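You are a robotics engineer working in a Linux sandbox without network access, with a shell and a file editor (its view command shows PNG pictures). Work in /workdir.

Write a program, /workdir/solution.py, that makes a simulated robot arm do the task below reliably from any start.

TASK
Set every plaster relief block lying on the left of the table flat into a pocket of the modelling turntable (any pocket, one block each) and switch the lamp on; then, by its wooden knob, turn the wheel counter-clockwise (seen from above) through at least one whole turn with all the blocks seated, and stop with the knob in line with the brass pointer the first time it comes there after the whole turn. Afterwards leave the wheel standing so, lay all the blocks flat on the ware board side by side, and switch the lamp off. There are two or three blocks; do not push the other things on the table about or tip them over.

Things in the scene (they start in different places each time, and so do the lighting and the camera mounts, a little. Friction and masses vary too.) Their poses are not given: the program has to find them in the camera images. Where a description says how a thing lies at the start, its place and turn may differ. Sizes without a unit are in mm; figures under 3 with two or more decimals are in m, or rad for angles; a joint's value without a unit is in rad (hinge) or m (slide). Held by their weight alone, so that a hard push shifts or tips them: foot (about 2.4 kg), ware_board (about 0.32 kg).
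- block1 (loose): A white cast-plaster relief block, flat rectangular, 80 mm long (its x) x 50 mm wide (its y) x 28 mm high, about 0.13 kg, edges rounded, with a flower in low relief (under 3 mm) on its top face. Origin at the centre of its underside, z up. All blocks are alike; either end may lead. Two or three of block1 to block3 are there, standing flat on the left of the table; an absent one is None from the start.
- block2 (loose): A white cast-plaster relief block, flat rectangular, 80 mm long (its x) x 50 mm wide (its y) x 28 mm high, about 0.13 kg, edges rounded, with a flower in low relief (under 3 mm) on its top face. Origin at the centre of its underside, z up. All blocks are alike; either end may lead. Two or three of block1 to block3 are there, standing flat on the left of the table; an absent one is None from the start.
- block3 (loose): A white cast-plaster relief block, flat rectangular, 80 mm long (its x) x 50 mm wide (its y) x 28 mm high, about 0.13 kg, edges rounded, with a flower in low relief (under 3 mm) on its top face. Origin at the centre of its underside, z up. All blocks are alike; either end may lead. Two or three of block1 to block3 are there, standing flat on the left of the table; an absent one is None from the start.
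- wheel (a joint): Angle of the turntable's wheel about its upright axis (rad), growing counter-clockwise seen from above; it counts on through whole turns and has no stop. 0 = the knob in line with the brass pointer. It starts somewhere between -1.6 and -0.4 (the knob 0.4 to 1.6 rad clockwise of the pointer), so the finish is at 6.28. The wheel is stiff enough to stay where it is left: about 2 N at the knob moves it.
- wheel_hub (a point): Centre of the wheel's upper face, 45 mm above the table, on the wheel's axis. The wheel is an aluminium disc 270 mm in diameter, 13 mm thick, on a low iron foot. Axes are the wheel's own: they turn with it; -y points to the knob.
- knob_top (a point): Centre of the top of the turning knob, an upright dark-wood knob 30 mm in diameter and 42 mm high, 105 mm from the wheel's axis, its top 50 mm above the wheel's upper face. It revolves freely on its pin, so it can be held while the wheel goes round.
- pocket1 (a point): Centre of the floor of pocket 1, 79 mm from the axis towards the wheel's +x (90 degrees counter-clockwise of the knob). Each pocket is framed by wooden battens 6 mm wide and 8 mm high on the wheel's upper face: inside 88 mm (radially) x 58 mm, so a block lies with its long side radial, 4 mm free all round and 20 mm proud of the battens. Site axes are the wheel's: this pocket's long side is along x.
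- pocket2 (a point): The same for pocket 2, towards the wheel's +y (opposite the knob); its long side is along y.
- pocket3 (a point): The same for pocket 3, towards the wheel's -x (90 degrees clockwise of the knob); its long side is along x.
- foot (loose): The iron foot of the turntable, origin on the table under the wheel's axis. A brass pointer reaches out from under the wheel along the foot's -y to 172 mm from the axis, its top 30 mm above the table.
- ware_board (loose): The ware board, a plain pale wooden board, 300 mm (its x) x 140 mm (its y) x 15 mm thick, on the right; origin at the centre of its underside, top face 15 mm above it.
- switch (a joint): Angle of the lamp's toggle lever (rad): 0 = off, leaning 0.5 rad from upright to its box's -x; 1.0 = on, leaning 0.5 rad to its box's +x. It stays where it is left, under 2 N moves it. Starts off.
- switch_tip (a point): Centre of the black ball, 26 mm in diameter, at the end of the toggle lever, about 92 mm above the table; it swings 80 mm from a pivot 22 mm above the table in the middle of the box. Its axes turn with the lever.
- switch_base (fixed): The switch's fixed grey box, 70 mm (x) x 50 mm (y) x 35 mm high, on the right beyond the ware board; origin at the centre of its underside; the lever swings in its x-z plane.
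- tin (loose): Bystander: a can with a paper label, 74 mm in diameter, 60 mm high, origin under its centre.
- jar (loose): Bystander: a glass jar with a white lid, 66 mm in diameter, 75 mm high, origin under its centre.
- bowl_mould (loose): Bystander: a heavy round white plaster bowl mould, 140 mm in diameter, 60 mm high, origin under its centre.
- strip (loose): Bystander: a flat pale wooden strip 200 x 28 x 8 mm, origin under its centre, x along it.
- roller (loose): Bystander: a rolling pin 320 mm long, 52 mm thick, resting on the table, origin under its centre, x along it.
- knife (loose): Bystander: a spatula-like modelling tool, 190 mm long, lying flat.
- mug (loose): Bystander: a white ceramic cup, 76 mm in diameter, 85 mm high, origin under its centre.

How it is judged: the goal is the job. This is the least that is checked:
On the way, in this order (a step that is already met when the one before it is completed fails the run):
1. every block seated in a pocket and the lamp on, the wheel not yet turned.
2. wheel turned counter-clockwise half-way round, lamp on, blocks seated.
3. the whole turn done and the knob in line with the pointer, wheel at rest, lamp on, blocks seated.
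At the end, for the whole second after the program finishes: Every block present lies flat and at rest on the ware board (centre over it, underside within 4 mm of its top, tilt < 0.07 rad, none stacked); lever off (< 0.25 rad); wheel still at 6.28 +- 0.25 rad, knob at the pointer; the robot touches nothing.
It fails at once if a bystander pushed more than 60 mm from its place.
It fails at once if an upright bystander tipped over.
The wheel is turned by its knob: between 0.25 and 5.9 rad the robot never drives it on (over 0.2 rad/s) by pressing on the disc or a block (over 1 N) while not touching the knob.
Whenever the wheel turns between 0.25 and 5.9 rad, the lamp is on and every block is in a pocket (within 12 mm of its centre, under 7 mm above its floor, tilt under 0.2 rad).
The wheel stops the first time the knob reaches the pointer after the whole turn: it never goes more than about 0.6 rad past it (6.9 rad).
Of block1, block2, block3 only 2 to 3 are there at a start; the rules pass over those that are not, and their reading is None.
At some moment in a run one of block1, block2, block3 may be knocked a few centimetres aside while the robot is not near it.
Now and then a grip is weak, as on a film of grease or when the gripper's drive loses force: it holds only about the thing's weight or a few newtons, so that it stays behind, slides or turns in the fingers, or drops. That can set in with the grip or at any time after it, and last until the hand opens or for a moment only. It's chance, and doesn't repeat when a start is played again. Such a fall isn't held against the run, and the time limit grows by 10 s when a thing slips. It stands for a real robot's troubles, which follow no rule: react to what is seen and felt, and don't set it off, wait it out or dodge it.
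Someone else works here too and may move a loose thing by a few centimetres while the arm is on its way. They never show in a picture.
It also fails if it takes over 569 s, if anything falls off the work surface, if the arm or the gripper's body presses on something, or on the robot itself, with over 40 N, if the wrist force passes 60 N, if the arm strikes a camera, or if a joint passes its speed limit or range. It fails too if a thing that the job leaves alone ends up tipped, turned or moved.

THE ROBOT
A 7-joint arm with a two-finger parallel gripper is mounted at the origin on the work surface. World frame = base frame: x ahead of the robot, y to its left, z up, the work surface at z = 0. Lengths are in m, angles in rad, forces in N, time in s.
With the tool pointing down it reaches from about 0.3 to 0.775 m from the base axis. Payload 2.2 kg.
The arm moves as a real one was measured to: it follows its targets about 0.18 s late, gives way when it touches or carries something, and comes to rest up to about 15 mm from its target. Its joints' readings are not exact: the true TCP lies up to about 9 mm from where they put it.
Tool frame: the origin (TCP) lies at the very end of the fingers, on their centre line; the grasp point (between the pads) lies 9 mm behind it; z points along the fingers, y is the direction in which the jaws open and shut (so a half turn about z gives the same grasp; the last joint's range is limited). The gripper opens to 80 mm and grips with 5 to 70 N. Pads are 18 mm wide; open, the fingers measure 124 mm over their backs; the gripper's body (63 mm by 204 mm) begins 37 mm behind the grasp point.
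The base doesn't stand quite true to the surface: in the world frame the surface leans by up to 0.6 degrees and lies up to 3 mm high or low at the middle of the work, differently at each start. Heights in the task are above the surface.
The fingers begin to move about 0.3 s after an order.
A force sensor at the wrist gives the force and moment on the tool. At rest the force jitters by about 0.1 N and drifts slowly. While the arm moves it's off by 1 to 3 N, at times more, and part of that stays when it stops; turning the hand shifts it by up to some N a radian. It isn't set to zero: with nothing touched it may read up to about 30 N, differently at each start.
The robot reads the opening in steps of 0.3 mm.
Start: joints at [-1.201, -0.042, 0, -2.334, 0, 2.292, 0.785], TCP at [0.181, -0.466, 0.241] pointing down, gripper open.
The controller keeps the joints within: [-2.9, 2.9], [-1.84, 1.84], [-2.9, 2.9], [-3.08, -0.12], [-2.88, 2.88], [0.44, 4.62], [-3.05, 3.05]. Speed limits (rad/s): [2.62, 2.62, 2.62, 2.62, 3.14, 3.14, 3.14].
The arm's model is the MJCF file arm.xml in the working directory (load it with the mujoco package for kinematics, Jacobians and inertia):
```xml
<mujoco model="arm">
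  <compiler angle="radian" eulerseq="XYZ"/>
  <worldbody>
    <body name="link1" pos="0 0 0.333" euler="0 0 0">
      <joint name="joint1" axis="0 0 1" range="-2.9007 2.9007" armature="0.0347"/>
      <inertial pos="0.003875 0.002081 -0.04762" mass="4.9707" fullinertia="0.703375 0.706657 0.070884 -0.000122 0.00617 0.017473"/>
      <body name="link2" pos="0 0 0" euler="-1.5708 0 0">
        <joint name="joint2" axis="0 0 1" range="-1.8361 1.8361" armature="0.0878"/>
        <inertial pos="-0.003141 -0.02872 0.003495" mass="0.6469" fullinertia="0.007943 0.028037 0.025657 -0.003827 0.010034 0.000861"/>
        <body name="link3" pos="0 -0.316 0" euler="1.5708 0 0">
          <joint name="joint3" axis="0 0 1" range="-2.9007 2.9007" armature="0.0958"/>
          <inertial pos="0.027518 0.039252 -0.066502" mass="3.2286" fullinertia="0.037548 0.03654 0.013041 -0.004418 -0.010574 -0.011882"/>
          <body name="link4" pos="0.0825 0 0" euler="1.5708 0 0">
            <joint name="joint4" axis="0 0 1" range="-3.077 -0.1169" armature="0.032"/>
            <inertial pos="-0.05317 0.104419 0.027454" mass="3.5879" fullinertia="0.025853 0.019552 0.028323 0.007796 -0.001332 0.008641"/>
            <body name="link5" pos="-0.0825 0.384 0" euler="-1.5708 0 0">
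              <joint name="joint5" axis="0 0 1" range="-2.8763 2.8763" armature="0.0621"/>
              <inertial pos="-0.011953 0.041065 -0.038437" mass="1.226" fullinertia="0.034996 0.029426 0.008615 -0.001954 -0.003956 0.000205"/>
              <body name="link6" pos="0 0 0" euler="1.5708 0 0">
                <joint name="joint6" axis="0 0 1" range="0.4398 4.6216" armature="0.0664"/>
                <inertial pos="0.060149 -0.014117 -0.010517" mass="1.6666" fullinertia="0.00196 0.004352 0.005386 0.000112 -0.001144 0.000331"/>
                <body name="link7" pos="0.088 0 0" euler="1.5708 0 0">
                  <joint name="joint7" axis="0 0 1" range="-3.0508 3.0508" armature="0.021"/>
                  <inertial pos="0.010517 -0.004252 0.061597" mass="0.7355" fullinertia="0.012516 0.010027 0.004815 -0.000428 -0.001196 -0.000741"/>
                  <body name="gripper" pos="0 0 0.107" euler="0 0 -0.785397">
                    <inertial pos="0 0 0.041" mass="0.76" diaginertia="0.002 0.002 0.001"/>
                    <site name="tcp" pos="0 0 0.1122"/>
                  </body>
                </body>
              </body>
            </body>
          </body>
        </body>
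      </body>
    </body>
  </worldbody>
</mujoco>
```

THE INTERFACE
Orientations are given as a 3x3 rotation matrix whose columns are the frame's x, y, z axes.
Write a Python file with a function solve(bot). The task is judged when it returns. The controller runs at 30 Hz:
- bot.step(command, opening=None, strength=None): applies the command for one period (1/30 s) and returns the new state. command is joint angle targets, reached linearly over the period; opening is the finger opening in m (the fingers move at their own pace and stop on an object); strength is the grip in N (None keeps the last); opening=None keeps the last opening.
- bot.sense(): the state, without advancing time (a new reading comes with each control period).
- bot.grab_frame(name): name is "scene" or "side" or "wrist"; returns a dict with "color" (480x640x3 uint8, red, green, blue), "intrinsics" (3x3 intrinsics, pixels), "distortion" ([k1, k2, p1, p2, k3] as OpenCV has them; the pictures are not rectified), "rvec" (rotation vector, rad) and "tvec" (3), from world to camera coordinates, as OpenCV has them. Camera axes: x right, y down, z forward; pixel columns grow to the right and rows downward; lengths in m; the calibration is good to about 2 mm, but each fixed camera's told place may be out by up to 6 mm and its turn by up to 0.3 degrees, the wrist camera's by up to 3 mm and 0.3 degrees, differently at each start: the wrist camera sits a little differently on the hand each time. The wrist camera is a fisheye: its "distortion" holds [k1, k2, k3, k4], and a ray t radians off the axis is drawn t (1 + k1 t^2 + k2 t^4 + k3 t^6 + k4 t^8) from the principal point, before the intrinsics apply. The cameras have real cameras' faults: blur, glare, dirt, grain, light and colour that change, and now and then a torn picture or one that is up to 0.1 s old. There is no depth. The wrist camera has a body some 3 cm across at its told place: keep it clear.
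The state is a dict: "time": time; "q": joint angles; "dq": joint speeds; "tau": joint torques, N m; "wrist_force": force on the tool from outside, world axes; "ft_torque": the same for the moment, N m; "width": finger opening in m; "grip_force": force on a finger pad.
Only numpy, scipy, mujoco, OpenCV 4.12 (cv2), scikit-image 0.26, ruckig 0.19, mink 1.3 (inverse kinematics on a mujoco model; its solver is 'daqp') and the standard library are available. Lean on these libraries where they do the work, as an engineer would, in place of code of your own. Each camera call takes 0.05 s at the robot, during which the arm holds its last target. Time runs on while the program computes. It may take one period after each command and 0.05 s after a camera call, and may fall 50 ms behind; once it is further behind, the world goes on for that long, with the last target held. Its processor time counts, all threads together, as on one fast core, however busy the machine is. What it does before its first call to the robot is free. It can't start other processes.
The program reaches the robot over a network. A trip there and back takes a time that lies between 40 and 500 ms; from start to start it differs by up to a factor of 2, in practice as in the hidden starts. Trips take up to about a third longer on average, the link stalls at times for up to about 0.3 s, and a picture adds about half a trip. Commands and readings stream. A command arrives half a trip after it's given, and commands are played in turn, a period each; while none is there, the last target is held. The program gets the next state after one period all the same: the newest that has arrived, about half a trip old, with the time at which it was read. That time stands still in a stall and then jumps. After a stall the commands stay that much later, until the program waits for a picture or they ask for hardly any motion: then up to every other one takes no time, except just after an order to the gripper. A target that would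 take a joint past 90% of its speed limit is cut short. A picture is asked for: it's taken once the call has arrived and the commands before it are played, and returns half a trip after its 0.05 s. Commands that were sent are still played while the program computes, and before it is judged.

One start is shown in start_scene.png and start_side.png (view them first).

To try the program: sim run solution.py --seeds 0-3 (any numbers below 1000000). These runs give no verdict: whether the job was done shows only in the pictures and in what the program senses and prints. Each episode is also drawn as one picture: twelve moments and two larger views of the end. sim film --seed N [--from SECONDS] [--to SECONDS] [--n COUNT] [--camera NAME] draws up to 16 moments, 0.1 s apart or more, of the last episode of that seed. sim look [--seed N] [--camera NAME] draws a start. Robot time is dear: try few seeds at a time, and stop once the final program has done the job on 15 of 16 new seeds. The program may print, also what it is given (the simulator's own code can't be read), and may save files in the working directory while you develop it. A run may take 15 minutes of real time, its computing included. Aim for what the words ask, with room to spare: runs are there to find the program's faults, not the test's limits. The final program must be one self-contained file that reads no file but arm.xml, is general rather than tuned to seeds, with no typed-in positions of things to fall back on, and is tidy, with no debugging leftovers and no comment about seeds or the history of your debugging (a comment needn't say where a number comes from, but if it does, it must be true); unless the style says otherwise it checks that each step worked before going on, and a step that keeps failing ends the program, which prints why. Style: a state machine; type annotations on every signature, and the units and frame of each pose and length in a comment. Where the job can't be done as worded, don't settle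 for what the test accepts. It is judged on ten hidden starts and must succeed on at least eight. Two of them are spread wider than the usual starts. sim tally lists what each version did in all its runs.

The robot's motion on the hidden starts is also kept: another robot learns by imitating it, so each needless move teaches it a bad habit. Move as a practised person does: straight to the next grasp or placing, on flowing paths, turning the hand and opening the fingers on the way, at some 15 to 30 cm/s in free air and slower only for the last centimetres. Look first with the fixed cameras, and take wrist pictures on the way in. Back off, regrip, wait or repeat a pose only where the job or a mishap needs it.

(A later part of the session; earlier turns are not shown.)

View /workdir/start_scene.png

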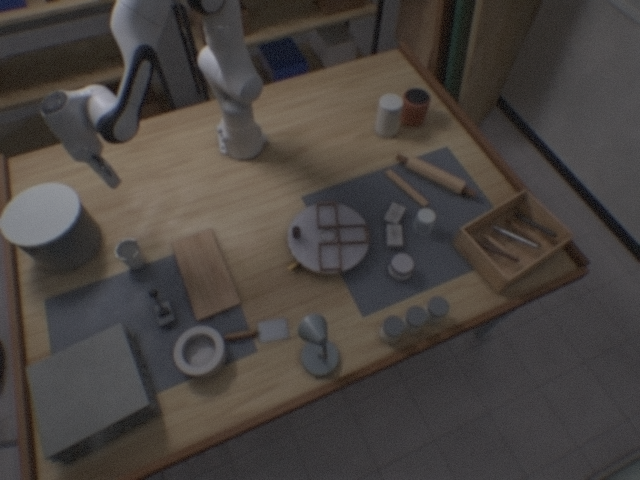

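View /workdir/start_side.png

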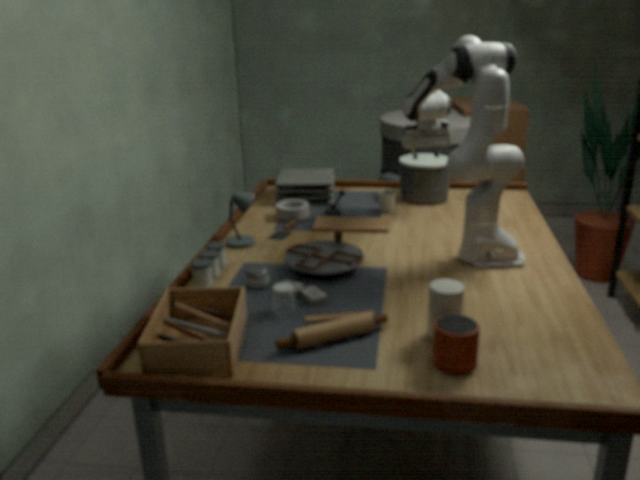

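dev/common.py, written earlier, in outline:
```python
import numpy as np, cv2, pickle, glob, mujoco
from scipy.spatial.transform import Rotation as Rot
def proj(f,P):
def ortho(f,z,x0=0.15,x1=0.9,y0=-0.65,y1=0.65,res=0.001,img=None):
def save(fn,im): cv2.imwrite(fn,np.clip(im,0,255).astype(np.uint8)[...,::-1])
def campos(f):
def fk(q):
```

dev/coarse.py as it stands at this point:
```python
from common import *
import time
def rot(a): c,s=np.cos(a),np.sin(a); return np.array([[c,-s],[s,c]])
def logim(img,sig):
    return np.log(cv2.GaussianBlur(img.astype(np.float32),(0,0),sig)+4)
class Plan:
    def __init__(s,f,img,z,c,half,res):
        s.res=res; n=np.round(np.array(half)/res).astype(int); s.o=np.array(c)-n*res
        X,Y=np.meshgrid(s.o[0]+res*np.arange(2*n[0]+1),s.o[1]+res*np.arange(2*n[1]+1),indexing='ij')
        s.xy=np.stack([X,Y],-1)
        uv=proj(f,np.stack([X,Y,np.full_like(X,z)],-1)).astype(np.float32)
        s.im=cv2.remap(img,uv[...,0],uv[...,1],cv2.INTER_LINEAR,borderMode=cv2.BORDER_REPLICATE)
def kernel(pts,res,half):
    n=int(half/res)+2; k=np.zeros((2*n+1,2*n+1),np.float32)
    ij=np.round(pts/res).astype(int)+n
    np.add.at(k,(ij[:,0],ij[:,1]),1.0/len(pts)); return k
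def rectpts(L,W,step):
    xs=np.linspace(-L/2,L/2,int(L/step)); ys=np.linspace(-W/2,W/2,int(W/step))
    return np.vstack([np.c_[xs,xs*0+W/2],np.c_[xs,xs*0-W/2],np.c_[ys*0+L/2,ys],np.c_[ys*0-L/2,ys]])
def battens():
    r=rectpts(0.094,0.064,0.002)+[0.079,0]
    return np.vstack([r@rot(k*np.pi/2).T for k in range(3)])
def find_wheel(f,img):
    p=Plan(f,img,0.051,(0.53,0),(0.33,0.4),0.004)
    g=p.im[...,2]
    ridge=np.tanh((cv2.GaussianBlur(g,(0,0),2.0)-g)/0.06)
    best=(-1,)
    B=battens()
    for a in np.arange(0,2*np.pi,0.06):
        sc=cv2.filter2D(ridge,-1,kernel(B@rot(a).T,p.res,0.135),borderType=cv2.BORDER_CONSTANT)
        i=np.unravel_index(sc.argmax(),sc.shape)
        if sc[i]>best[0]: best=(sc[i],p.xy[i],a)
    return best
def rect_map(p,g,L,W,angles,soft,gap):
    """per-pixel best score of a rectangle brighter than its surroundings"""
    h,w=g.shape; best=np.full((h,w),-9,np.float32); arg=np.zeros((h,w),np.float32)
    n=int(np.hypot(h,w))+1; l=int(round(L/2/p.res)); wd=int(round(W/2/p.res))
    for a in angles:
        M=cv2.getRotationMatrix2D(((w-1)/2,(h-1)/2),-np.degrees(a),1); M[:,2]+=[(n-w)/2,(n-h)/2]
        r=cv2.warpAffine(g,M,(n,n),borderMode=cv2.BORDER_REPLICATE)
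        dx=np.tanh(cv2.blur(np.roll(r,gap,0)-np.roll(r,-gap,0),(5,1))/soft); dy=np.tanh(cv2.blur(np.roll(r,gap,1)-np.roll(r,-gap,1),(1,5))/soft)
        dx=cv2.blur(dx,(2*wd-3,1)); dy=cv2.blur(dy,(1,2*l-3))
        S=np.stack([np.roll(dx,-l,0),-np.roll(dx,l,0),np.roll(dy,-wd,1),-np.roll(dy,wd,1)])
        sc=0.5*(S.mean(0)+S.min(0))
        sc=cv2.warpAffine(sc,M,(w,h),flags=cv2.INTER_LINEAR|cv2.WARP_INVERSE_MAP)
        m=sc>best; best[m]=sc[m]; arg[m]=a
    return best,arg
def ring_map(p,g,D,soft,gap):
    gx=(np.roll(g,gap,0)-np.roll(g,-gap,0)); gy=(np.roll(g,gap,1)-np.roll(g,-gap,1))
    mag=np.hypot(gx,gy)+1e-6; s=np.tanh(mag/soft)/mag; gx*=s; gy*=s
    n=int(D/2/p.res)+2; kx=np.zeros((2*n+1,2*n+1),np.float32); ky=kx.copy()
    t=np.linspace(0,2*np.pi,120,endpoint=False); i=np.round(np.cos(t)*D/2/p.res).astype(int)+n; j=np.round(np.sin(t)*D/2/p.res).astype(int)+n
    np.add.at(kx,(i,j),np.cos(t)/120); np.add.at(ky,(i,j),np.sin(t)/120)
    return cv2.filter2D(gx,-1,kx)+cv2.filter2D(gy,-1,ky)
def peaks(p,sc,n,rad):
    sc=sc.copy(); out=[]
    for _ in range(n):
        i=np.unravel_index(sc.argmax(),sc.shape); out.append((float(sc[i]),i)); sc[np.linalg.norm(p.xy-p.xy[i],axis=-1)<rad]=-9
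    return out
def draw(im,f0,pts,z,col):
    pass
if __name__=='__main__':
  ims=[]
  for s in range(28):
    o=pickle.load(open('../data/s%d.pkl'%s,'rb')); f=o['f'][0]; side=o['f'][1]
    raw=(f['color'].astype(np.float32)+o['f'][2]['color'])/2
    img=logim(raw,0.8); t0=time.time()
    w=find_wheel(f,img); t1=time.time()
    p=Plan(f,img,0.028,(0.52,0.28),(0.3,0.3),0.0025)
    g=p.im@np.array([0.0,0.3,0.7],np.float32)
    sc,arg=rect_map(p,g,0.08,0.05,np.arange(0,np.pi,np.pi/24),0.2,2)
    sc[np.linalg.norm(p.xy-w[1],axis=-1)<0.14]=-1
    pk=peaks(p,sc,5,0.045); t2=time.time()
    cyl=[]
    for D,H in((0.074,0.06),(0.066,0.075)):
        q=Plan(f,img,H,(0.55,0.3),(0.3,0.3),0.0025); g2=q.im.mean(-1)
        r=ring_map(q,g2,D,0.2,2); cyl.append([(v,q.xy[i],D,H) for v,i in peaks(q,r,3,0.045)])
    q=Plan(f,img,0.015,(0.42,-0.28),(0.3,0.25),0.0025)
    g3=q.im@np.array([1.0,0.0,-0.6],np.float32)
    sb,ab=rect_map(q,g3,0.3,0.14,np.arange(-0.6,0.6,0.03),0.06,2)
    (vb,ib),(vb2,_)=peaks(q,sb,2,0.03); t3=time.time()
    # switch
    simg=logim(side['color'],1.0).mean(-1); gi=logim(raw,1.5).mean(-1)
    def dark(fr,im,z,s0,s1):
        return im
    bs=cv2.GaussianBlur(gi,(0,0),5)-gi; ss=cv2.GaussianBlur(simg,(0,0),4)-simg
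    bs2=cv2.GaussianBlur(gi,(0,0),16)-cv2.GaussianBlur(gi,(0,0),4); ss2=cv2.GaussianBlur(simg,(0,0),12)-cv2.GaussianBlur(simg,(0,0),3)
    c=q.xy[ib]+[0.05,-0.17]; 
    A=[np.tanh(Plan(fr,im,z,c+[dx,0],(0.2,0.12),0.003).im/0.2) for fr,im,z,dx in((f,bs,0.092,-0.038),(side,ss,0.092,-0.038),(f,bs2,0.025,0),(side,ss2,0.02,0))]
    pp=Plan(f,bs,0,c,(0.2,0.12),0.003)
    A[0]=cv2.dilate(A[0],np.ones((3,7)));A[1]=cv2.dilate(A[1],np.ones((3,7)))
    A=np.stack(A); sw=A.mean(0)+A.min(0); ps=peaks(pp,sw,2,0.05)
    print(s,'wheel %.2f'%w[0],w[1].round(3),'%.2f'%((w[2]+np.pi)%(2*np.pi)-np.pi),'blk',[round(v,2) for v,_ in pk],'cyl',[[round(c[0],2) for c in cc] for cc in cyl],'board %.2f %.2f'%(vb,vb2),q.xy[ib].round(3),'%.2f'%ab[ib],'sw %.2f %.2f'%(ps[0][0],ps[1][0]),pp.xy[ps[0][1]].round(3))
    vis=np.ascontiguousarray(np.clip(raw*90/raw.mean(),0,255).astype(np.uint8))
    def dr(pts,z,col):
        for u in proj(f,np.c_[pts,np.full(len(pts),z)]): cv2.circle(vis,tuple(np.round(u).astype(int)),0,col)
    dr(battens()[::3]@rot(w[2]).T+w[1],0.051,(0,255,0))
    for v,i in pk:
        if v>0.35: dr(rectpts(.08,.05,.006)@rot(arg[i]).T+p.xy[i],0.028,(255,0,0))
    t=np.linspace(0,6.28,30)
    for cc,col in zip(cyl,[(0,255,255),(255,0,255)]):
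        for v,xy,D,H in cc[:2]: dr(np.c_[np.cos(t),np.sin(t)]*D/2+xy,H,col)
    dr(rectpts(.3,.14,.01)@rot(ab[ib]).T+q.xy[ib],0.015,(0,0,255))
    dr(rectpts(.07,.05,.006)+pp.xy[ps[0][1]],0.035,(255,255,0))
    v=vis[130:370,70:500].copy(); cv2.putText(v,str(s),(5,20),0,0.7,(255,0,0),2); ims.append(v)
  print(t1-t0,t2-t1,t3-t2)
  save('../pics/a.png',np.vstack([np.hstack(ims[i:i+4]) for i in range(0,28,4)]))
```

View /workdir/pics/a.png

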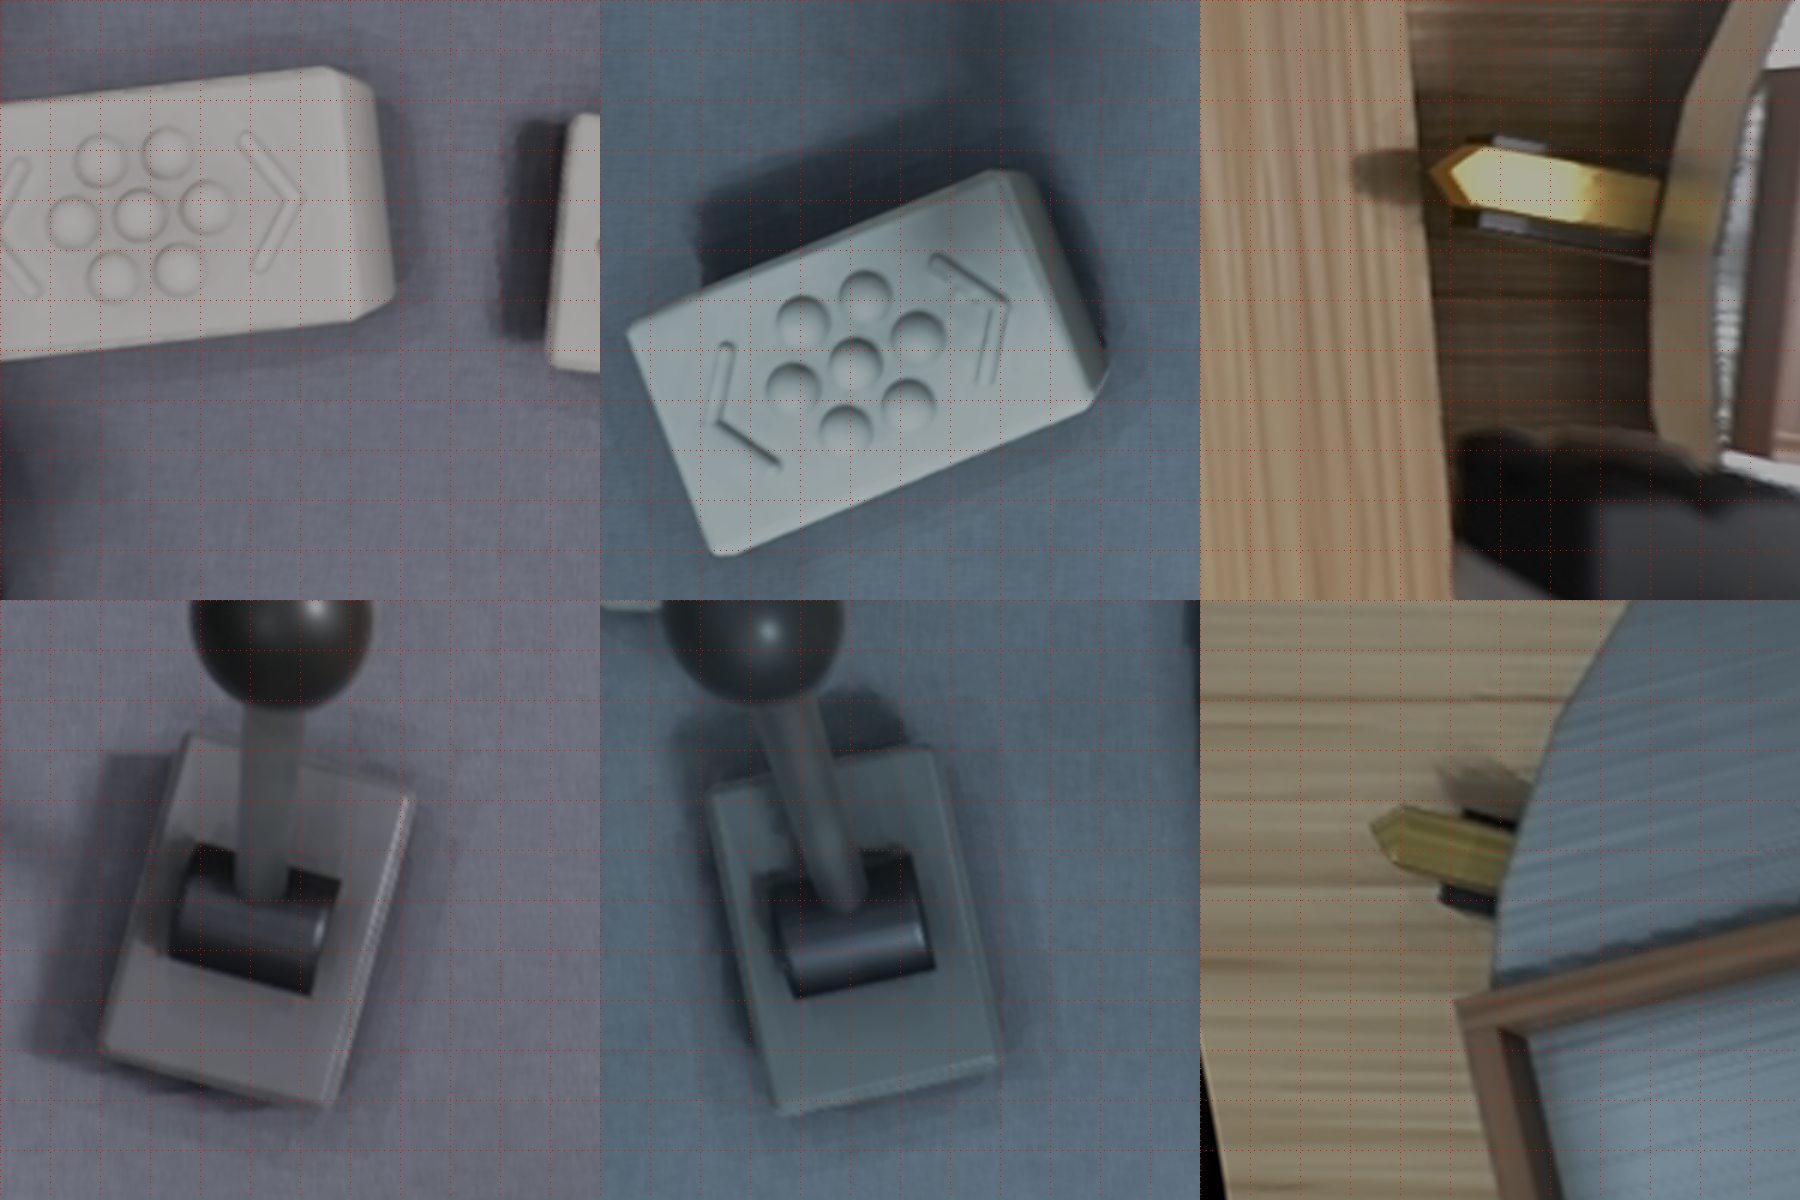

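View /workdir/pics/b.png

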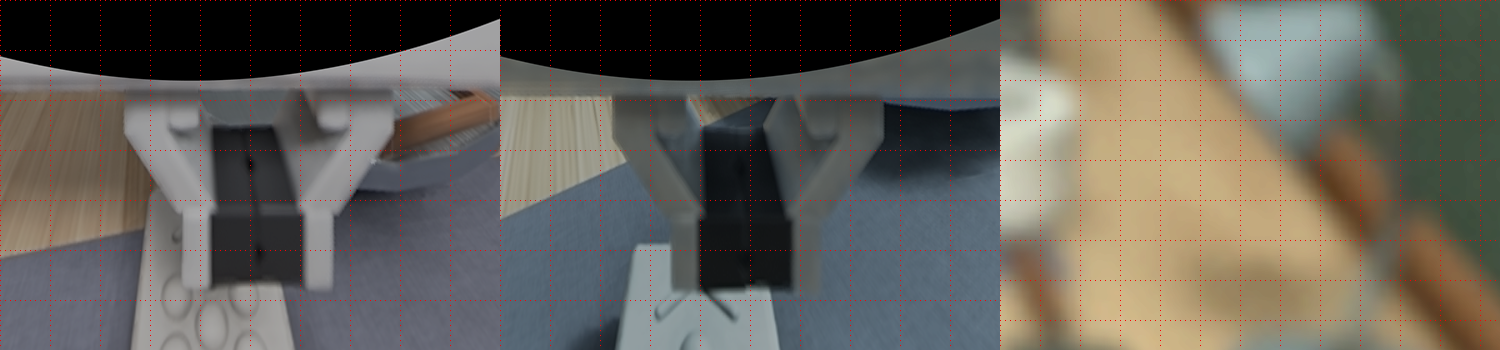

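```bash
cd /workdir/dev; cat > p1_head.py <<'E'
"""Load plaster blocks on a turntable, turn it once under the lamp, and unload them.

Conventions: lengths in m, angles in rad, forces in N, times in s, pixels in px.  A `Pose` is a
4x4 matrix, in the world (robot base) frame unless its comment names another frame.  A `Hand` is
[x, y, z, yaw, roll] of the TCP in the world frame: the tool points down, its x axis (the wrist
camera's side) heads along `yaw`, and `roll` leans it about that axis.
"""
from __future__ import annotations

import itertools
from dataclasses import dataclass, field
from enum import Enum, auto
from typing import Any, Callable, Iterator, Sequence

import cv2
import mink
import mujoco
import numpy as np
import ruckig
from scipy import fft, ndimage, optimize
from scipy.spatial.transform import Rotation

Array = np.ndarray
Pose = np.ndarray
Hand = np.ndarray

# Sizes of the things, m, each in its own frame.
BLOCK = np.array([0.080, 0.050, 0.028])
BLOCK_ROUNDING = 0.002
BOARD = np.array([0.300, 0.140, 0.015])
WHEEL_RADIUS, WHEEL_TOP = 0.135, 0.045           # the top is above the table
POCKET, POCKET_RADIUS = np.array([0.088, 0.058]), 0.079
BATTEN_WIDTH, BATTEN_HEIGHT = 0.006, 0.008
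KNOB_ORBIT, KNOB_RADIUS, KNOB_HEIGHT = 0.105, 0.015, 0.050
POINTER_LENGTH, POINTER_WIDTH, POINTER_TOP = 0.172, 0.014, 0.030
SWITCH_BOX = np.array([0.070, 0.050, 0.035])
LEVER_PIVOT, LEVER_LENGTH, BALL_RADIUS = 0.022, 0.080, 0.013
LEVER_LEAN = 0.5                                 # rad from upright at either end stop
JAR = (0.033, 0.075)                             # radius, height
TIN = (0.037, 0.060)                             # radius, height


# ---------------------------------------------------------------------------------- geometry

def wrap(angle: Any, period: float = 2 * np.pi) -> Any:
    """The angle (rad) brought within half a period of zero."""
    return (angle + period / 2) % period - period / 2


def heading(angle: float) -> Array:
    """The horizontal unit vector at `angle` (rad) from +x."""
    return np.array([np.cos(angle), np.sin(angle), 0.0])


def make_pose(position: Sequence[float], yaw: float = 0.0) -> Pose:
    """An upright pose at `position` (m), turned by `yaw` (rad)."""
    pose = np.eye(4)
    pose[:2, :2] = [[np.cos(yaw), -np.sin(yaw)], [np.sin(yaw), np.cos(yaw)]]
    pose[:3, 3] = position
    return pose


def apply(pose: Pose, points: Array) -> Array:
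    """Points (m) given in the frame `pose`, in that frame's parent."""
    return points @ pose[:3, :3].T + pose[:3, 3]


def yaw_of(pose: Pose) -> float:
    """Heading (rad) of the pose's x axis."""
    return float(np.arctan2(pose[1, 0], pose[0, 0]))


def tilt_of(pose: Pose) -> float:
    """Angle (rad) between the pose's z axis and the vertical."""
    return float(np.arccos(np.clip(pose[2, 2], -1.0, 1.0)))


def apart(a: Pose, b: Pose) -> float:
    """Horizontal distance (m) between two poses."""
    return float(np.linalg.norm(a[:2, 3] - b[:2, 3]))


def tool_pose(hand: Hand) -> Pose:
    """The tool frame that a `Hand` stands for."""
    pose = make_pose(hand[:3])
    pose[:3, :3] = Rotation.from_euler("ZX", [hand[3], np.pi + hand[4]]).as_matrix()
    return pose


def pocket_pose(wheel: Pose, index: int) -> Pose:
    """Centre of the floor of pocket 0..2, x pointing outwards; `wheel` is the hub's pose."""
    angle = index * np.pi / 2
    return wheel @ make_pose(POCKET_RADIUS * heading(angle), angle)


def knob_top(wheel: Pose) -> Array:
    """Centre of the knob's top (m, world)."""
    return apply(wheel, np.array([0.0, -KNOB_ORBIT, KNOB_HEIGHT]))


def ball_centre(lean: float) -> Array:
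    """Centre of the lever's ball (m, switch box frame) at `lean` rad from upright towards +x."""
    return np.array([LEVER_LENGTH * np.sin(lean), 0.0, LEVER_PIVOT + LEVER_LENGTH * np.cos(lean)])


# An outline is an N x 6 array in a thing's own frame: edge points (m) and their outward normals.

def line(start: Sequence[float], end: Sequence[float], step: float) -> Array:
    """Outline of a level line with points `step` m apart; the normals point to its right."""
    start, end = np.asarray(start, float), np.asarray(end, float)
    length = np.linalg.norm(end - start)
    count = max(2, round(length / step))
    points = start + np.outer((np.arange(count) + 0.5) / count, end - start)
    normal = np.cross((end - start) / length, [0.0, 0.0, 1.0])
    return np.hstack([points, np.tile(normal, (count, 1))])


def rectangle(size: Sequence[float], z: float, step: float) -> Array:
    """Outline of a level rectangle of `size` (m) about the origin at height `z` (m)."""
    corners = [(sx * size[0] / 2, sy * size[1] / 2, z)
               for sx, sy in ((1, 1), (-1, 1), (-1, -1), (1, -1), (1, 1))]
    return np.vstack([line(a, b, step) for a, b in itertools.pairwise(corners)])


def circle(centre: Sequence[float], radius: float, step: float) -> Array:
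    """Outline of a level circle (m) with points `step` m apart."""
    angles = np.linspace(0, 2 * np.pi, round(2 * np.pi * radius / step), endpoint=False)
    normals = np.column_stack([np.cos(angles), np.sin(angles), np.zeros_like(angles)])
    return np.hstack([centre + radius * normals, normals])


def moved(pose: Pose, outline: Array) -> Array:
    """An outline given in the frame `pose`, in that frame's parent."""
    return np.hstack([apply(pose, outline[:, :3]), outline[:, 3:] @ pose[:3, :3].T])


def flower(step: float) -> Array:
    """Outline of the relief on a block: seven bosses between two chevrons (m, block frame)."""
    top = np.array([0.0, 0.0, BLOCK[2]])
    bosses = [top] + [top + 0.0135 * heading(k * np.pi / 3) for k in range(6)]
    chevrons = [line(top + [sx * 0.032, 0, 0], top + [sx * 0.023, sy * 0.013, 0], step)
                for sx in (-1, 1) for sy in (-1, 1)]
    return np.vstack([circle(c, 0.0053, step) for c in bosses] + chevrons)


def pocket_frames(margin: float, step: float) -> Array:
    """Rectangles on the battens' tops, `margin` m outside the three pockets (wheel frame)."""
    frame = rectangle(POCKET + 2 * margin, BATTEN_HEIGHT, step)
    return np.vstack([moved(pocket_pose(np.eye(4), k), frame) for k in range(3)])


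def box_silhouette(size: Array, rounding: float, eye: Array, step: float) -> Array:
    """Silhouette of a rounded box standing on its origin, seen from `eye` (m, box frame)."""
    centre, half = np.array([0.0, 0.0, size[2] / 2]), size / 2 - rounding
    eye = eye - centre
    parts = []
    for along in range(3):
        i, j = (along + 1) % 3, (along + 2) % 3
        for si, sj in itertools.product((-1, 1), repeat=2):
            if (si * eye[i] > half[i]) == (sj * eye[j] > half[j]):
                continue
            count = max(2, round(2 * half[along] / step))
            points = np.zeros((count, 3))
            points[:, along] = np.linspace(-0.9, 0.9, count) * half[along]
            points[:, i], points[:, j] = si * half[i], sj * half[j]
            normal = np.cross(np.eye(3)[along], points[0] - eye)
            normal *= np.sign(normal @ points[0]) / np.linalg.norm(normal)
            parts.append(np.hstack([points + centre + rounding * normal,
                                    np.tile(normal, (count, 1))]))
    return np.vstack(parts)


def block_silhouette(eye: Array) -> Array:
    """Silhouette of a block seen from `eye` (m, block frame)."""
    return box_silhouette(BLOCK, BLOCK_ROUNDING, eye, 0.002)


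def board_silhouette(eye: Array) -> Array:
    """Silhouette of the ware board seen from `eye` (m, board frame)."""
    return box_silhouette(BOARD, 0.0005, eye, 0.004)


def batten_silhouette(eye: Array) -> Array:
    """Borders between the battens and the disc, seen from `eye` (m, wheel frame)."""
    inner, outer = pocket_frames(0.0, 0.003), pocket_frames(BATTEN_WIDTH, 0.003)
    inner[:, 3:] *= -1
    edges = np.vstack([inner, outer[np.linalg.norm(outer[:, :2], axis=1) < 0.122]])
    facing = np.sum((eye - edges[:, :3]) * edges[:, 3:], axis=1) > 0
    edges[facing, 2] = 0.0
    return edges


def switch_silhouette(eye: Array, lean: float) -> Array:
    """Rim of the ball and top of the box, seen from `eye` (m, switch box frame)."""
    centre = ball_centre(lean)
    facing = make_pose(centre)
    facing[:3, :3] = Rotation.align_vectors([eye - centre], [[0, 0, 1]])[0].as_matrix()
    return np.vstack([moved(facing, circle(np.zeros(3), BALL_RADIUS, 0.001)),
                      rectangle(SWITCH_BOX - 0.001, SWITCH_BOX[2], 0.003)])


# ------------------------------------------------------------------------------------ vision

@dataclass
class Grid:
    """A level raster about `centre`, reaching `reach` to each side (m, world x and y)."""
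    centre: Array
    reach: Array
    cell: float  # m

    def grown(self, cells: int) -> Grid:
        return Grid(self.centre, np.asarray(self.reach) + cells * self.cell, self.cell)

    @property
    def shape(self) -> Array:
        return 2 * np.round(np.asarray(self.reach) / self.cell + 1e-6).astype(int) + 1

    @property
    def points(self) -> Array:
        """World x, y (m) of every cell."""
        index = np.moveaxis(np.indices(self.shape), 0, -1)
        return self.centre[:2] + (index - self.shape // 2) * self.cell


class View:
    """One calibrated picture, kept as log colours so that edges count by their contrast."""

    def __init__(self, frame: dict, blur: float) -> None:
        self.intrinsics = np.asarray(frame["intrinsics"], float)
        self.distortion = np.asarray(frame["distortion"], float)
        self.lens = cv2.fisheye if len(self.distortion) == 4 else cv2
        self.rvec = np.asarray(frame["rvec"], float)
        self.tvec = np.asarray(frame["tvec"], float)
        self.rotation = Rotation.from_rotvec(self.rvec).as_matrix()  # world to camera
        self.eye = -self.rotation.T @ self.tvec                      # m, world
        self.colour = cv2.GaussianBlur(frame["color"].astype(np.float32), (0, 0), blur)
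        self.image = np.log(self.colour + 0.15 * self.colour.mean())
        self.clear = np.ones(self.image.shape[:2], np.uint8)         # 0 where the view is blocked

    def project(self, points: Array) -> Array:
        """Pixels (column, row) of world points (m)."""
        points = np.ascontiguousarray(points, float).reshape(-1, 1, 3)
        return self.lens.projectPoints(points, self.rvec, self.tvec, self.intrinsics,
                                       self.distortion)[0].reshape(-1, 2)

    def hide(self, points: Array) -> None:
        """Ignore what lies behind the convex hull of these world points (m)."""
        hull = cv2.convexHull(np.clip(self.project(points), -2000, 2000).astype(np.int32))
        cv2.fillConvexPoly(self.clear, hull, 0)

    def sees(self, points: Array) -> Array:
        """Which of the world points (m) are in the picture and not hidden."""
        return self.sample(self.clear, self.project(points)[None], cv2.INTER_NEAREST)[0] > 0

    @staticmethod
    def sample(image: Array, pixels: Array, mode: int = cv2.INTER_LINEAR) -> Array:
        """Values of `image` at a 2-D array of pixels; zero outside it."""
        return cv2.remap(image, pixels.astype(np.float32), None, mode)

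    def plan(self, grid: Grid, z: float, image: Array | None = None) -> tuple[Array, Array]:
        """The picture as seen from above on the plane at height `z` (m), and where it is valid."""
        corner = np.append(grid.centre[:2] - grid.shape // 2 * grid.cell, z)
        to_camera = np.column_stack([self.rotation[:, 1] * grid.cell, self.rotation[:, 0] * grid.cell,
                                     self.rotation @ corner + self.tvec])
        maps = self.lens.initUndistortRectifyMap(
            self.intrinsics, self.distortion, np.eye(3), np.linalg.inv(to_camera),
            tuple(int(n) for n in grid.shape[::-1]), cv2.CV_32FC1)
        plan = cv2.remap(self.image if image is None else image, *maps, cv2.INTER_LINEAR,
                         borderMode=cv2.BORDER_REPLICATE)
        return plan, cv2.remap(self.clear, *maps, cv2.INTER_NEAREST)


def edge_field(plan: Array, floor: float) -> Array:
    """Edge direction as exp(2i * angle), fading for edges fainter than the grain or `floor`."""
    plan = np.atleast_3d(plan)
    gradient = (np.atleast_3d(cv2.Scharr(plan, -1, 0, 1, scale=1 / 32))
                + 1j * np.atleast_3d(cv2.Scharr(plan, -1, 1, 0, scale=1 / 32)))
    direction = ndimage.gaussian_filter(np.mean(gradient ** 2, axis=2), 0.8)
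    energy = ndimage.gaussian_filter(np.mean(np.abs(gradient) ** 2, axis=2), 0.8)
    return direction / (energy + floor ** 2 + 2 * np.quantile(energy[::3, ::3], 0.4))


def match(view: View, outline: Array, grid: Grid, z: float, yaws: Array, floor: float,
          image: Array | None = None) -> Array:
    """Share of the outline that lies on edges running its way, for each yaw and grid cell.

    The outline's frame stands upright at height `z` (m, world).
    """
    margin = int(np.linalg.norm(outline[:, :2], axis=1).max() / grid.cell) + 2
    wide = grid.grown(margin)
    size = [fft.next_fast_len(int(n)) for n in wide.shape]
    spectrum = np.zeros((len(yaws), *size), np.complex64)
    for height in np.unique(outline[:, 2].round(4)):
        layer = outline[outline[:, 2].round(4) == height]
        plan, valid = view.plan(wide, z + height, image)
        edges = edge_field(plan, floor) * cv2.erode(valid, np.ones((3, 3), np.uint8))
        turns = np.exp(1j * yaws)[:, None]
        spots = turns * (layer[:, 0] + 1j * layer[:, 1]) / grid.cell + margin * (1 + 1j)
        kernels = np.zeros_like(spectrum)
        np.add.at(kernels, (np.arange(len(yaws))[:, None], spots.real.round().astype(int),
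                            spots.imag.round().astype(int)),
                  (turns * (layer[:, 3] + 1j * layer[:, 4])) ** 2 / len(outline))
        spectrum += fft.fft2(edges.astype(np.complex64), size) * fft.fft2(kernels).conj()
    return fft.ifft2(spectrum).real[:, :grid.shape[0], :grid.shape[1]]


def peaks(scores: Array, grid: Grid, z: float, yaws: Array, count: int,
          spacing: float) -> list[tuple[float, Pose]]:
    """The best-scoring poses at height `z` (m), at least `spacing` m apart, best first."""
    best, points, found = scores.max(axis=0), grid.points, []
    for _ in range(count):
        i, j = np.unravel_index(best.argmax(), best.shape)
        found.append((float(best[i, j]), make_pose([*points[i, j], z], yaws[scores[:, i, j].argmax()])))
        best[np.linalg.norm(points - points[i, j], axis=2) < spacing] = -np.inf
    return found


@dataclass
class Fit:
    pose: Pose
    support: float  # share of the visible outline that lies on an edge
    visible: float  # share of the outline that is in view


def fit(view: View, silhouette: Callable[[Array], Array], guess: Pose, spread: Sequence[float],
        searches: Sequence[int], contrast: float, image: Array | None = None) -> Fit:
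    """Move `guess` until its silhouette lies on the picture's edges.

    `spread` is the guess's uncertainty along and about its own axes (m, rad), `searches` the
    distances (px) searched in successive rounds, `contrast` the slope of a clear edge (per px).
    With a one-channel `image`, only edges that fall from inside to outside count.
    """
    def shifted(change: Array) -> Pose:
        step = make_pose(change[:3] * spread[:3])
        step[:3, :3] = cv2.Rodrigues(change[3:] * spread[3:])[0]
        return guess @ step

    spread, change = np.asarray(spread), np.zeros(6)
    for search in searches:
        pose = shifted(change)
        whole = silhouette(apply(np.linalg.inv(pose), view.eye))
        outline = whole[view.sees(apply(pose, whole[:, :3]))]
        if len(outline) < 12:
            return Fit(pose, 0.0, 0.0)
        points, normals = np.hsplit(moved(pose, outline), 2)
        pixels = view.project(points)
        tangents = np.cross(normals, np.where(outline[:, 5:] == 0, pose[:3, 2], view.eye - points))
        along = view.project(points + 1e-4 * tangents) - pixels
        along /= np.linalg.norm(along, axis=1, keepdims=True)
        across = along[:, ::-1] * [1, -1]

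        offsets = np.arange(-search - 1.5, search + 2)
        lines = pixels[:, None] + offsets[:, None] * across[:, None]
        profile = np.mean([view.sample(view.image if image is None else image,
                                       lines + k * along[:, None]) for k in (-2, 0, 2)], axis=0)
        slope = np.diff(profile, axis=1)
        strength = np.sqrt(np.mean(slope ** 2, axis=2)) if image is None else np.maximum(-slope, 0)
        valid = view.sample(view.clear, lines, cv2.INTER_NEAREST)
        strength *= valid[:, 1:] * valid[:, :-1]
        before, here, after = strength[:, :-2], strength[:, 1:-1], strength[:, 2:]
        distance = np.arange(-search, search + 1)
        merit = np.tanh(here / (3 * contrast)) * (here >= before) * (here > after)
        rows = np.arange(len(pixels))
        at = rows, np.argmax(merit * np.exp(-0.5 * (distance / search) ** 2), axis=1)
        bend = np.minimum(before[at] - 2 * here[at] + after[at], -1e-9)
        shift = distance[at[1]] + np.clip(0.5 * (before[at] - after[at]) / bend, -0.5, 0.5)
        targets = pixels + shift[:, None] * across
        weight = np.minimum(here[at] / contrast, 1.0) * (merit[at] > 0)

        def misses(change: Array) -> Array:
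            seen = view.project(apply(shifted(change), outline[:, :3]))
            return np.sum((seen - targets) * across, axis=1)

        def residuals(change: Array) -> Array:
            scale = 0.5 + search / 6
            return np.concatenate([weight * np.arctan(misses(change) / scale), change])

        change = optimize.least_squares(residuals, change, max_nfev=8, xtol=1e-3, ftol=1e-3).x
    support = np.mean((np.abs(misses(change)) < 1.5) & (weight > 0.5))
    return Fit(shifted(change), float(support), len(outline) / len(whole))

E
cat > t1.py <<'E'
from common import *
import time
from p1_head import *
ims=[]
for s in range(28):
    o=pickle.load(open('../data/s%d.pkl'%s,'rb')); f=dict(o['f'][0]); f['color']=(f['color'].astype(np.float32)+o['f'][2]['color'])/2
    v=View(f,1.0); sd=View(o['f'][1],1.0); t0=time.time()
    g=Grid(np.array([0.53,0]),np.array([0.22,0.3]),0.004); yaws=np.arange(-np.pi,np.pi,0.07)
    W=np.vstack([pocket_frames(0.003,0.004),circle([0,0,0.008],0.134,0.008)]); W[:,2]=0.006
    sc=match(v,W,g,WHEEL_TOP,yaws,0.005); (ws,w),(ws2,_)=peaks(sc,g,WHEEL_TOP,yaws,2,0.03); t1=time.time()
    g=Grid(np.array([0.5,0.28]),np.array([0.27,0.3]),0.0025); yaws=np.arange(0,np.pi,np.pi/24)
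    sc=match(v,rectangle(BLOCK,0.027,0.002),g,0,yaws,0.005); sc[:,np.linalg.norm(g.points-w[:2,3],axis=2)<0.14]=0
    pk=peaks(sc,g,0,yaws,5,0.045); t2=time.time()
    cy=[peaks(match(v,circle([0,0,h],r,0.002),g,0,np.zeros(1),0.005),g,0,np.zeros(1),3,0.05) for r,h in (JAR,(0.035,0.06))]
    g=Grid(np.array([0.48,-0.3]),np.array([0.22,0.2]),0.004); yaws=np.arange(-0.6,0.6,0.03)
    chroma=v.image[...,0]-v.image[...,2]
    sc=match(v,rectangle(BOARD,0.012,0.004),g,0,yaws,0.005);sc2=match(sd,rectangle(BOARD,0.012,0.004),g,0,yaws,0.005)
    bd=peaks(sc,g,0,yaws,2,0.03); bd2=peaks(sc+0.5*sc2,g,0,yaws,2,0.03); t3=time.time()
    print(s,'wheel %.2f %.2f'%(ws,ws2),w[:2,3].round(3),'%.2f'%yaw_of(w),'blk',[round(a,2) for a,_ in pk],'cyl',[[round(c[0],2) for c in cc] for cc in cy],'board %.2f %.2f'%(bd[0][0],bd[1][0]),bd[0][1][:2,3].round(3),'%.2f %.2f'%(bd2[0][0],bd2[1][0]),bd2[0][1][:2,3].round(3))
print(t1-t0,t2-t1,t3-t2)
E
python t1.py
```

```text
0 wheel 0.70 0.34 [0.542 0.076] -0.97 blk [0.83, 0.82, 0.7, 0.55, 0.5] cyl [[0.98, 0.97, 0.72], [0.98, 0.97, 0.66]] board 0.58 0.45 [ 0.424 -0.196] 0.74 0.54 [ 0.436 -0.196]
1 wheel 0.71 0.32 [0.622 0.004] -0.41 blk [0.81, 0.76, 0.75, 0.48, 0.45] cyl [[0.98, 0.94, 0.71], [0.98, 0.92, 0.69]] board 0.64 0.50 [ 0.396 -0.364] 0.86 0.62 [ 0.396 -0.364]
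2 wheel 0.64 0.33 [ 0.538 -0.088] -1.81 blk [0.84, 0.84, 0.81, 0.53, 0.52] cyl [[0.96, 0.96, 0.88], [0.96, 0.95, 0.84]] board 0.73 0.52 [ 0.364 -0.324] 0.87 0.57 [ 0.368 -0.324]
3 wheel 0.65 0.35 [0.622 0.064] -1.39 blk [0.82, 0.81, 0.8, 0.5, 0.49] cyl [[0.94, 0.84, 0.7], [0.92, 0.8, 0.65]] board 0.66 0.54 [ 0.444 -0.288] 0.87 0.62 [ 0.444 -0.296]
4 wheel 0.68 0.36 [0.618 0.008] -1.32 blk [0.82, 0.81, 0.8, 0.45, 0.45] cyl [[0.94, 0.93, 0.73], [0.92, 0.92, 0.68]] board 0.62 0.42 [ 0.476 -0.256] 0.73 0.53 [ 0.48  -0.256]
5 wheel 0.71 0.37 [0.606 0.132] -1.67 blk [0.8, 0.79, 0.78, 0.57, 0.51] cyl [[0.98, 0.95, 0.77], [0.98, 0.92, 0.71]] board 0.65 0.46 [ 0.356 -0.384] 0.76 0.46 [ 0.356 -0.384]
6 wheel 0.70 0.35 [ 0.554 -0.076] -0.27 blk [0.81, 0.78, 0.53, 0.51, 0.5] cyl [[0.96, 0.96, 0.77], [0.96, 0.95, 0.72]] board 0.69 0.52 [ 0.36  -0.292] 0.84 0.56 [ 0.36  -0.292]
7 wheel 0.60 0.29 [0.606 0.072] -1.32 blk [0.76, 0.76, 0.48, 0.45, 0.41] cyl [[0.85, 0.83, 0.54], [0.82, 0.79, 0.54]] board 0.60 0.42 [ 0.436 -0.308] 0.87 0.58 [ 0.44  -0.308]
8 wheel 0.66 0.35 [0.598 0.108] -1.81 blk [0.83, 0.81, 0.8, 0.53, 0.44] cyl [[0.95, 0.89, 0.68], [0.95, 0.86, 0.69]] board 0.68 0.53 [ 0.36  -0.276] 0.77 0.59 [ 0.352 -0.276]
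9 wheel 0.70 0.33 [0.606 0.02 ] -0.55 blk [0.84, 0.82, 0.7, 0.49, 0.49] cyl [[0.98, 0.96, 0.85], [0.99, 0.95, 0.82]] board 0.75 0.54 [ 0.428 -0.26 ] 0.79 0.57 [ 0.428 -0.256]
10 wheel 0.69 0.35 [ 0.594 -0.044] -1.25 blk [0.85, 0.83, 0.82, 0.51, 0.47] cyl [[0.98, 0.97, 0.8], [0.98, 0.95, 0.73]] board 0.75 0.51 [ 0.384 -0.316] 0.90 0.59 [ 0.384 -0.316]
11 wheel 0.60 0.34 [0.61  0.096] -1.74 blk [0.79, 0.78, 0.74, 0.49, 0.41] cyl [[0.89, 0.59, 0.55], [0.86, 0.59, 0.55]] board 0.58 0.43 [ 0.348 -0.3  ] 0.76 0.51 [ 0.356 -0.296]
12 wheel 0.67 0.32 [ 0.506 -0.016] -0.69 blk [0.82, 0.76, 0.55, 0.51, 0.5] cyl [[0.94, 0.91, 0.63], [0.93, 0.89, 0.65]] board 0.67 0.43 [ 0.396 -0.256] 0.73 0.52 [ 0.396 -0.256]
13 wheel 0.65 0.36 [0.55  0.008] -1.67 blk [0.83, 0.83, 0.83, 0.54, 0.5] cyl [[0.98, 0.94, 0.87], [0.98, 0.9, 0.82]] board 0.71 0.54 [ 0.5   -0.232] 0.89 0.72 [ 0.5   -0.232]
14 wheel 0.46 0.31 [ 0.522 -0.012] -1.11 blk [0.84, 0.81, 0.72, 0.54, 0.49] cyl [[0.93, 0.81, 0.57], [0.93, 0.77, 0.62]] board 0.75 0.54 [ 0.46 -0.34] 0.92 0.63 [ 0.464 -0.344]
15 wheel 0.59 0.28 [0.594 0.008] -1.32 blk [0.77, 0.74, 0.68, 0.5, 0.4] cyl [[0.89, 0.81, 0.58], [0.86, 0.78, 0.62]] board 0.58 0.42 [ 0.42  -0.252] 0.80 0.54 [ 0.42  -0.252]
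16 wheel 0.67 0.31 [ 0.606 -0.088] -0.97 blk [0.82, 0.73, 0.72, 0.51, 0.5] cyl [[0.9, 0.88, 0.53], [0.88, 0.86, 0.57]] board 0.64 0.44 [ 0.392 -0.296] 0.77 0.51 [ 0.392 -0.296]
17 wheel 0.70 0.34 [ 0.574 -0.024] -1.46 blk [0.83, 0.83, 0.83, 0.49, 0.47] cyl [[0.98, 0.97, 0.81], [0.99, 0.96, 0.78]] board 0.72 0.57 [ 0.432 -0.316] 0.88 0.63 [ 0.432 -0.32 ]
18 wheel 0.67 0.31 [0.526 0.14 ] -0.69 blk [0.82, 0.81, 0.78, 0.58, 0.53] cyl [[0.91, 0.87, 0.64], [0.87, 0.86, 0.65]] board 0.70 0.47 [ 0.48  -0.312] 0.91 0.59 [ 0.48  -0.308]
19 wheel 0.67 0.37 [0.642 0.048] -0.69 blk [0.78, 0.55, 0.53, 0.51, 0.49] cyl [[0.93, 0.91, 0.66], [0.91, 0.9, 0.68]] board 0.62 0.43 [ 0.348 -0.272] 0.78 0.58 [ 0.364 -0.272]
20 wheel 0.55 0.29 [0.562 0.004] -1.11 blk [0.77, 0.71, 0.65, 0.4, 0.4] cyl [[0.85, 0.84, 0.55], [0.83, 0.81, 0.56]] board 0.68 0.45 [ 0.492 -0.26 ] 0.70 0.45 [ 0.496 -0.26 ]
21 wheel 0.57 0.34 [0.534 0.104] -1.11 blk [0.73, 0.71, 0.61, 0.47, 0.4] cyl [[0.88, 0.85, 0.49], [0.86, 0.81, 0.51]] board 0.44 0.43 [ 0.4   -0.236] 0.62 0.44 [ 0.4  -0.24]
22 wheel 0.70 0.36 [ 0.634 -0.08 ] -0.97 blk [0.8, 0.8, 0.6, 0.52, 0.48] cyl [[0.96, 0.84, 0.58], [0.95, 0.8, 0.61]] board 0.76 0.60 [ 0.428 -0.34 ] 1.01 0.77 [ 0.428 -0.34 ]
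23 wheel 0.61 0.25 [ 0.582 -0.084] -1.11 blk [0.79, 0.74, 0.68, 0.5, 0.45] cyl [[0.92, 0.92, 0.5], [0.9, 0.9, 0.56]] board 0.73 0.51 [ 0.4   -0.336] 0.86 0.55 [ 0.4   -0.336]
24 wheel 0.69 0.34 [ 0.57  -0.036] -0.34 blk [0.84, 0.77, 0.6, 0.59, 0.48] cyl [[0.98, 0.96, 0.82], [0.98, 0.95, 0.81]] board 0.69 0.49 [ 0.44  -0.292] 0.83 0.54 [ 0.432 -0.3  ]
25 wheel 0.53 0.27 [0.626 0.028] -1.67 blk [0.75, 0.72, 0.49, 0.43, 0.39] cyl [[0.82, 0.81, 0.56], [0.78, 0.75, 0.59]] board 0.74 0.48 [ 0.364 -0.268] 1.05 0.65 [ 0.364 -0.268]
26 wheel 0.72 0.32 [0.522 0.064] -0.48 blk [0.83, 0.8, 0.47, 0.44, 0.42] cyl [[0.95, 0.93, 0.67], [0.94, 0.91, 0.69]] board 0.61 0.42 [ 0.444 -0.232] 0.77 0.49 [ 0.448 -0.232]
27 wheel 0.54 0.30 [0.594 0.016] -1.18 blk [0.81, 0.78, 0.55, 0.54, 0.45] cyl [[0.95, 0.91, 0.63], [0.94, 0.9, 0.64]] board 0.67 0.50 [ 0.48  -0.196] 0.79 0.57 [ 0.476 -0.2  ]
0.1503281593322754 0.07977485656738281 0.17324018478393555
```

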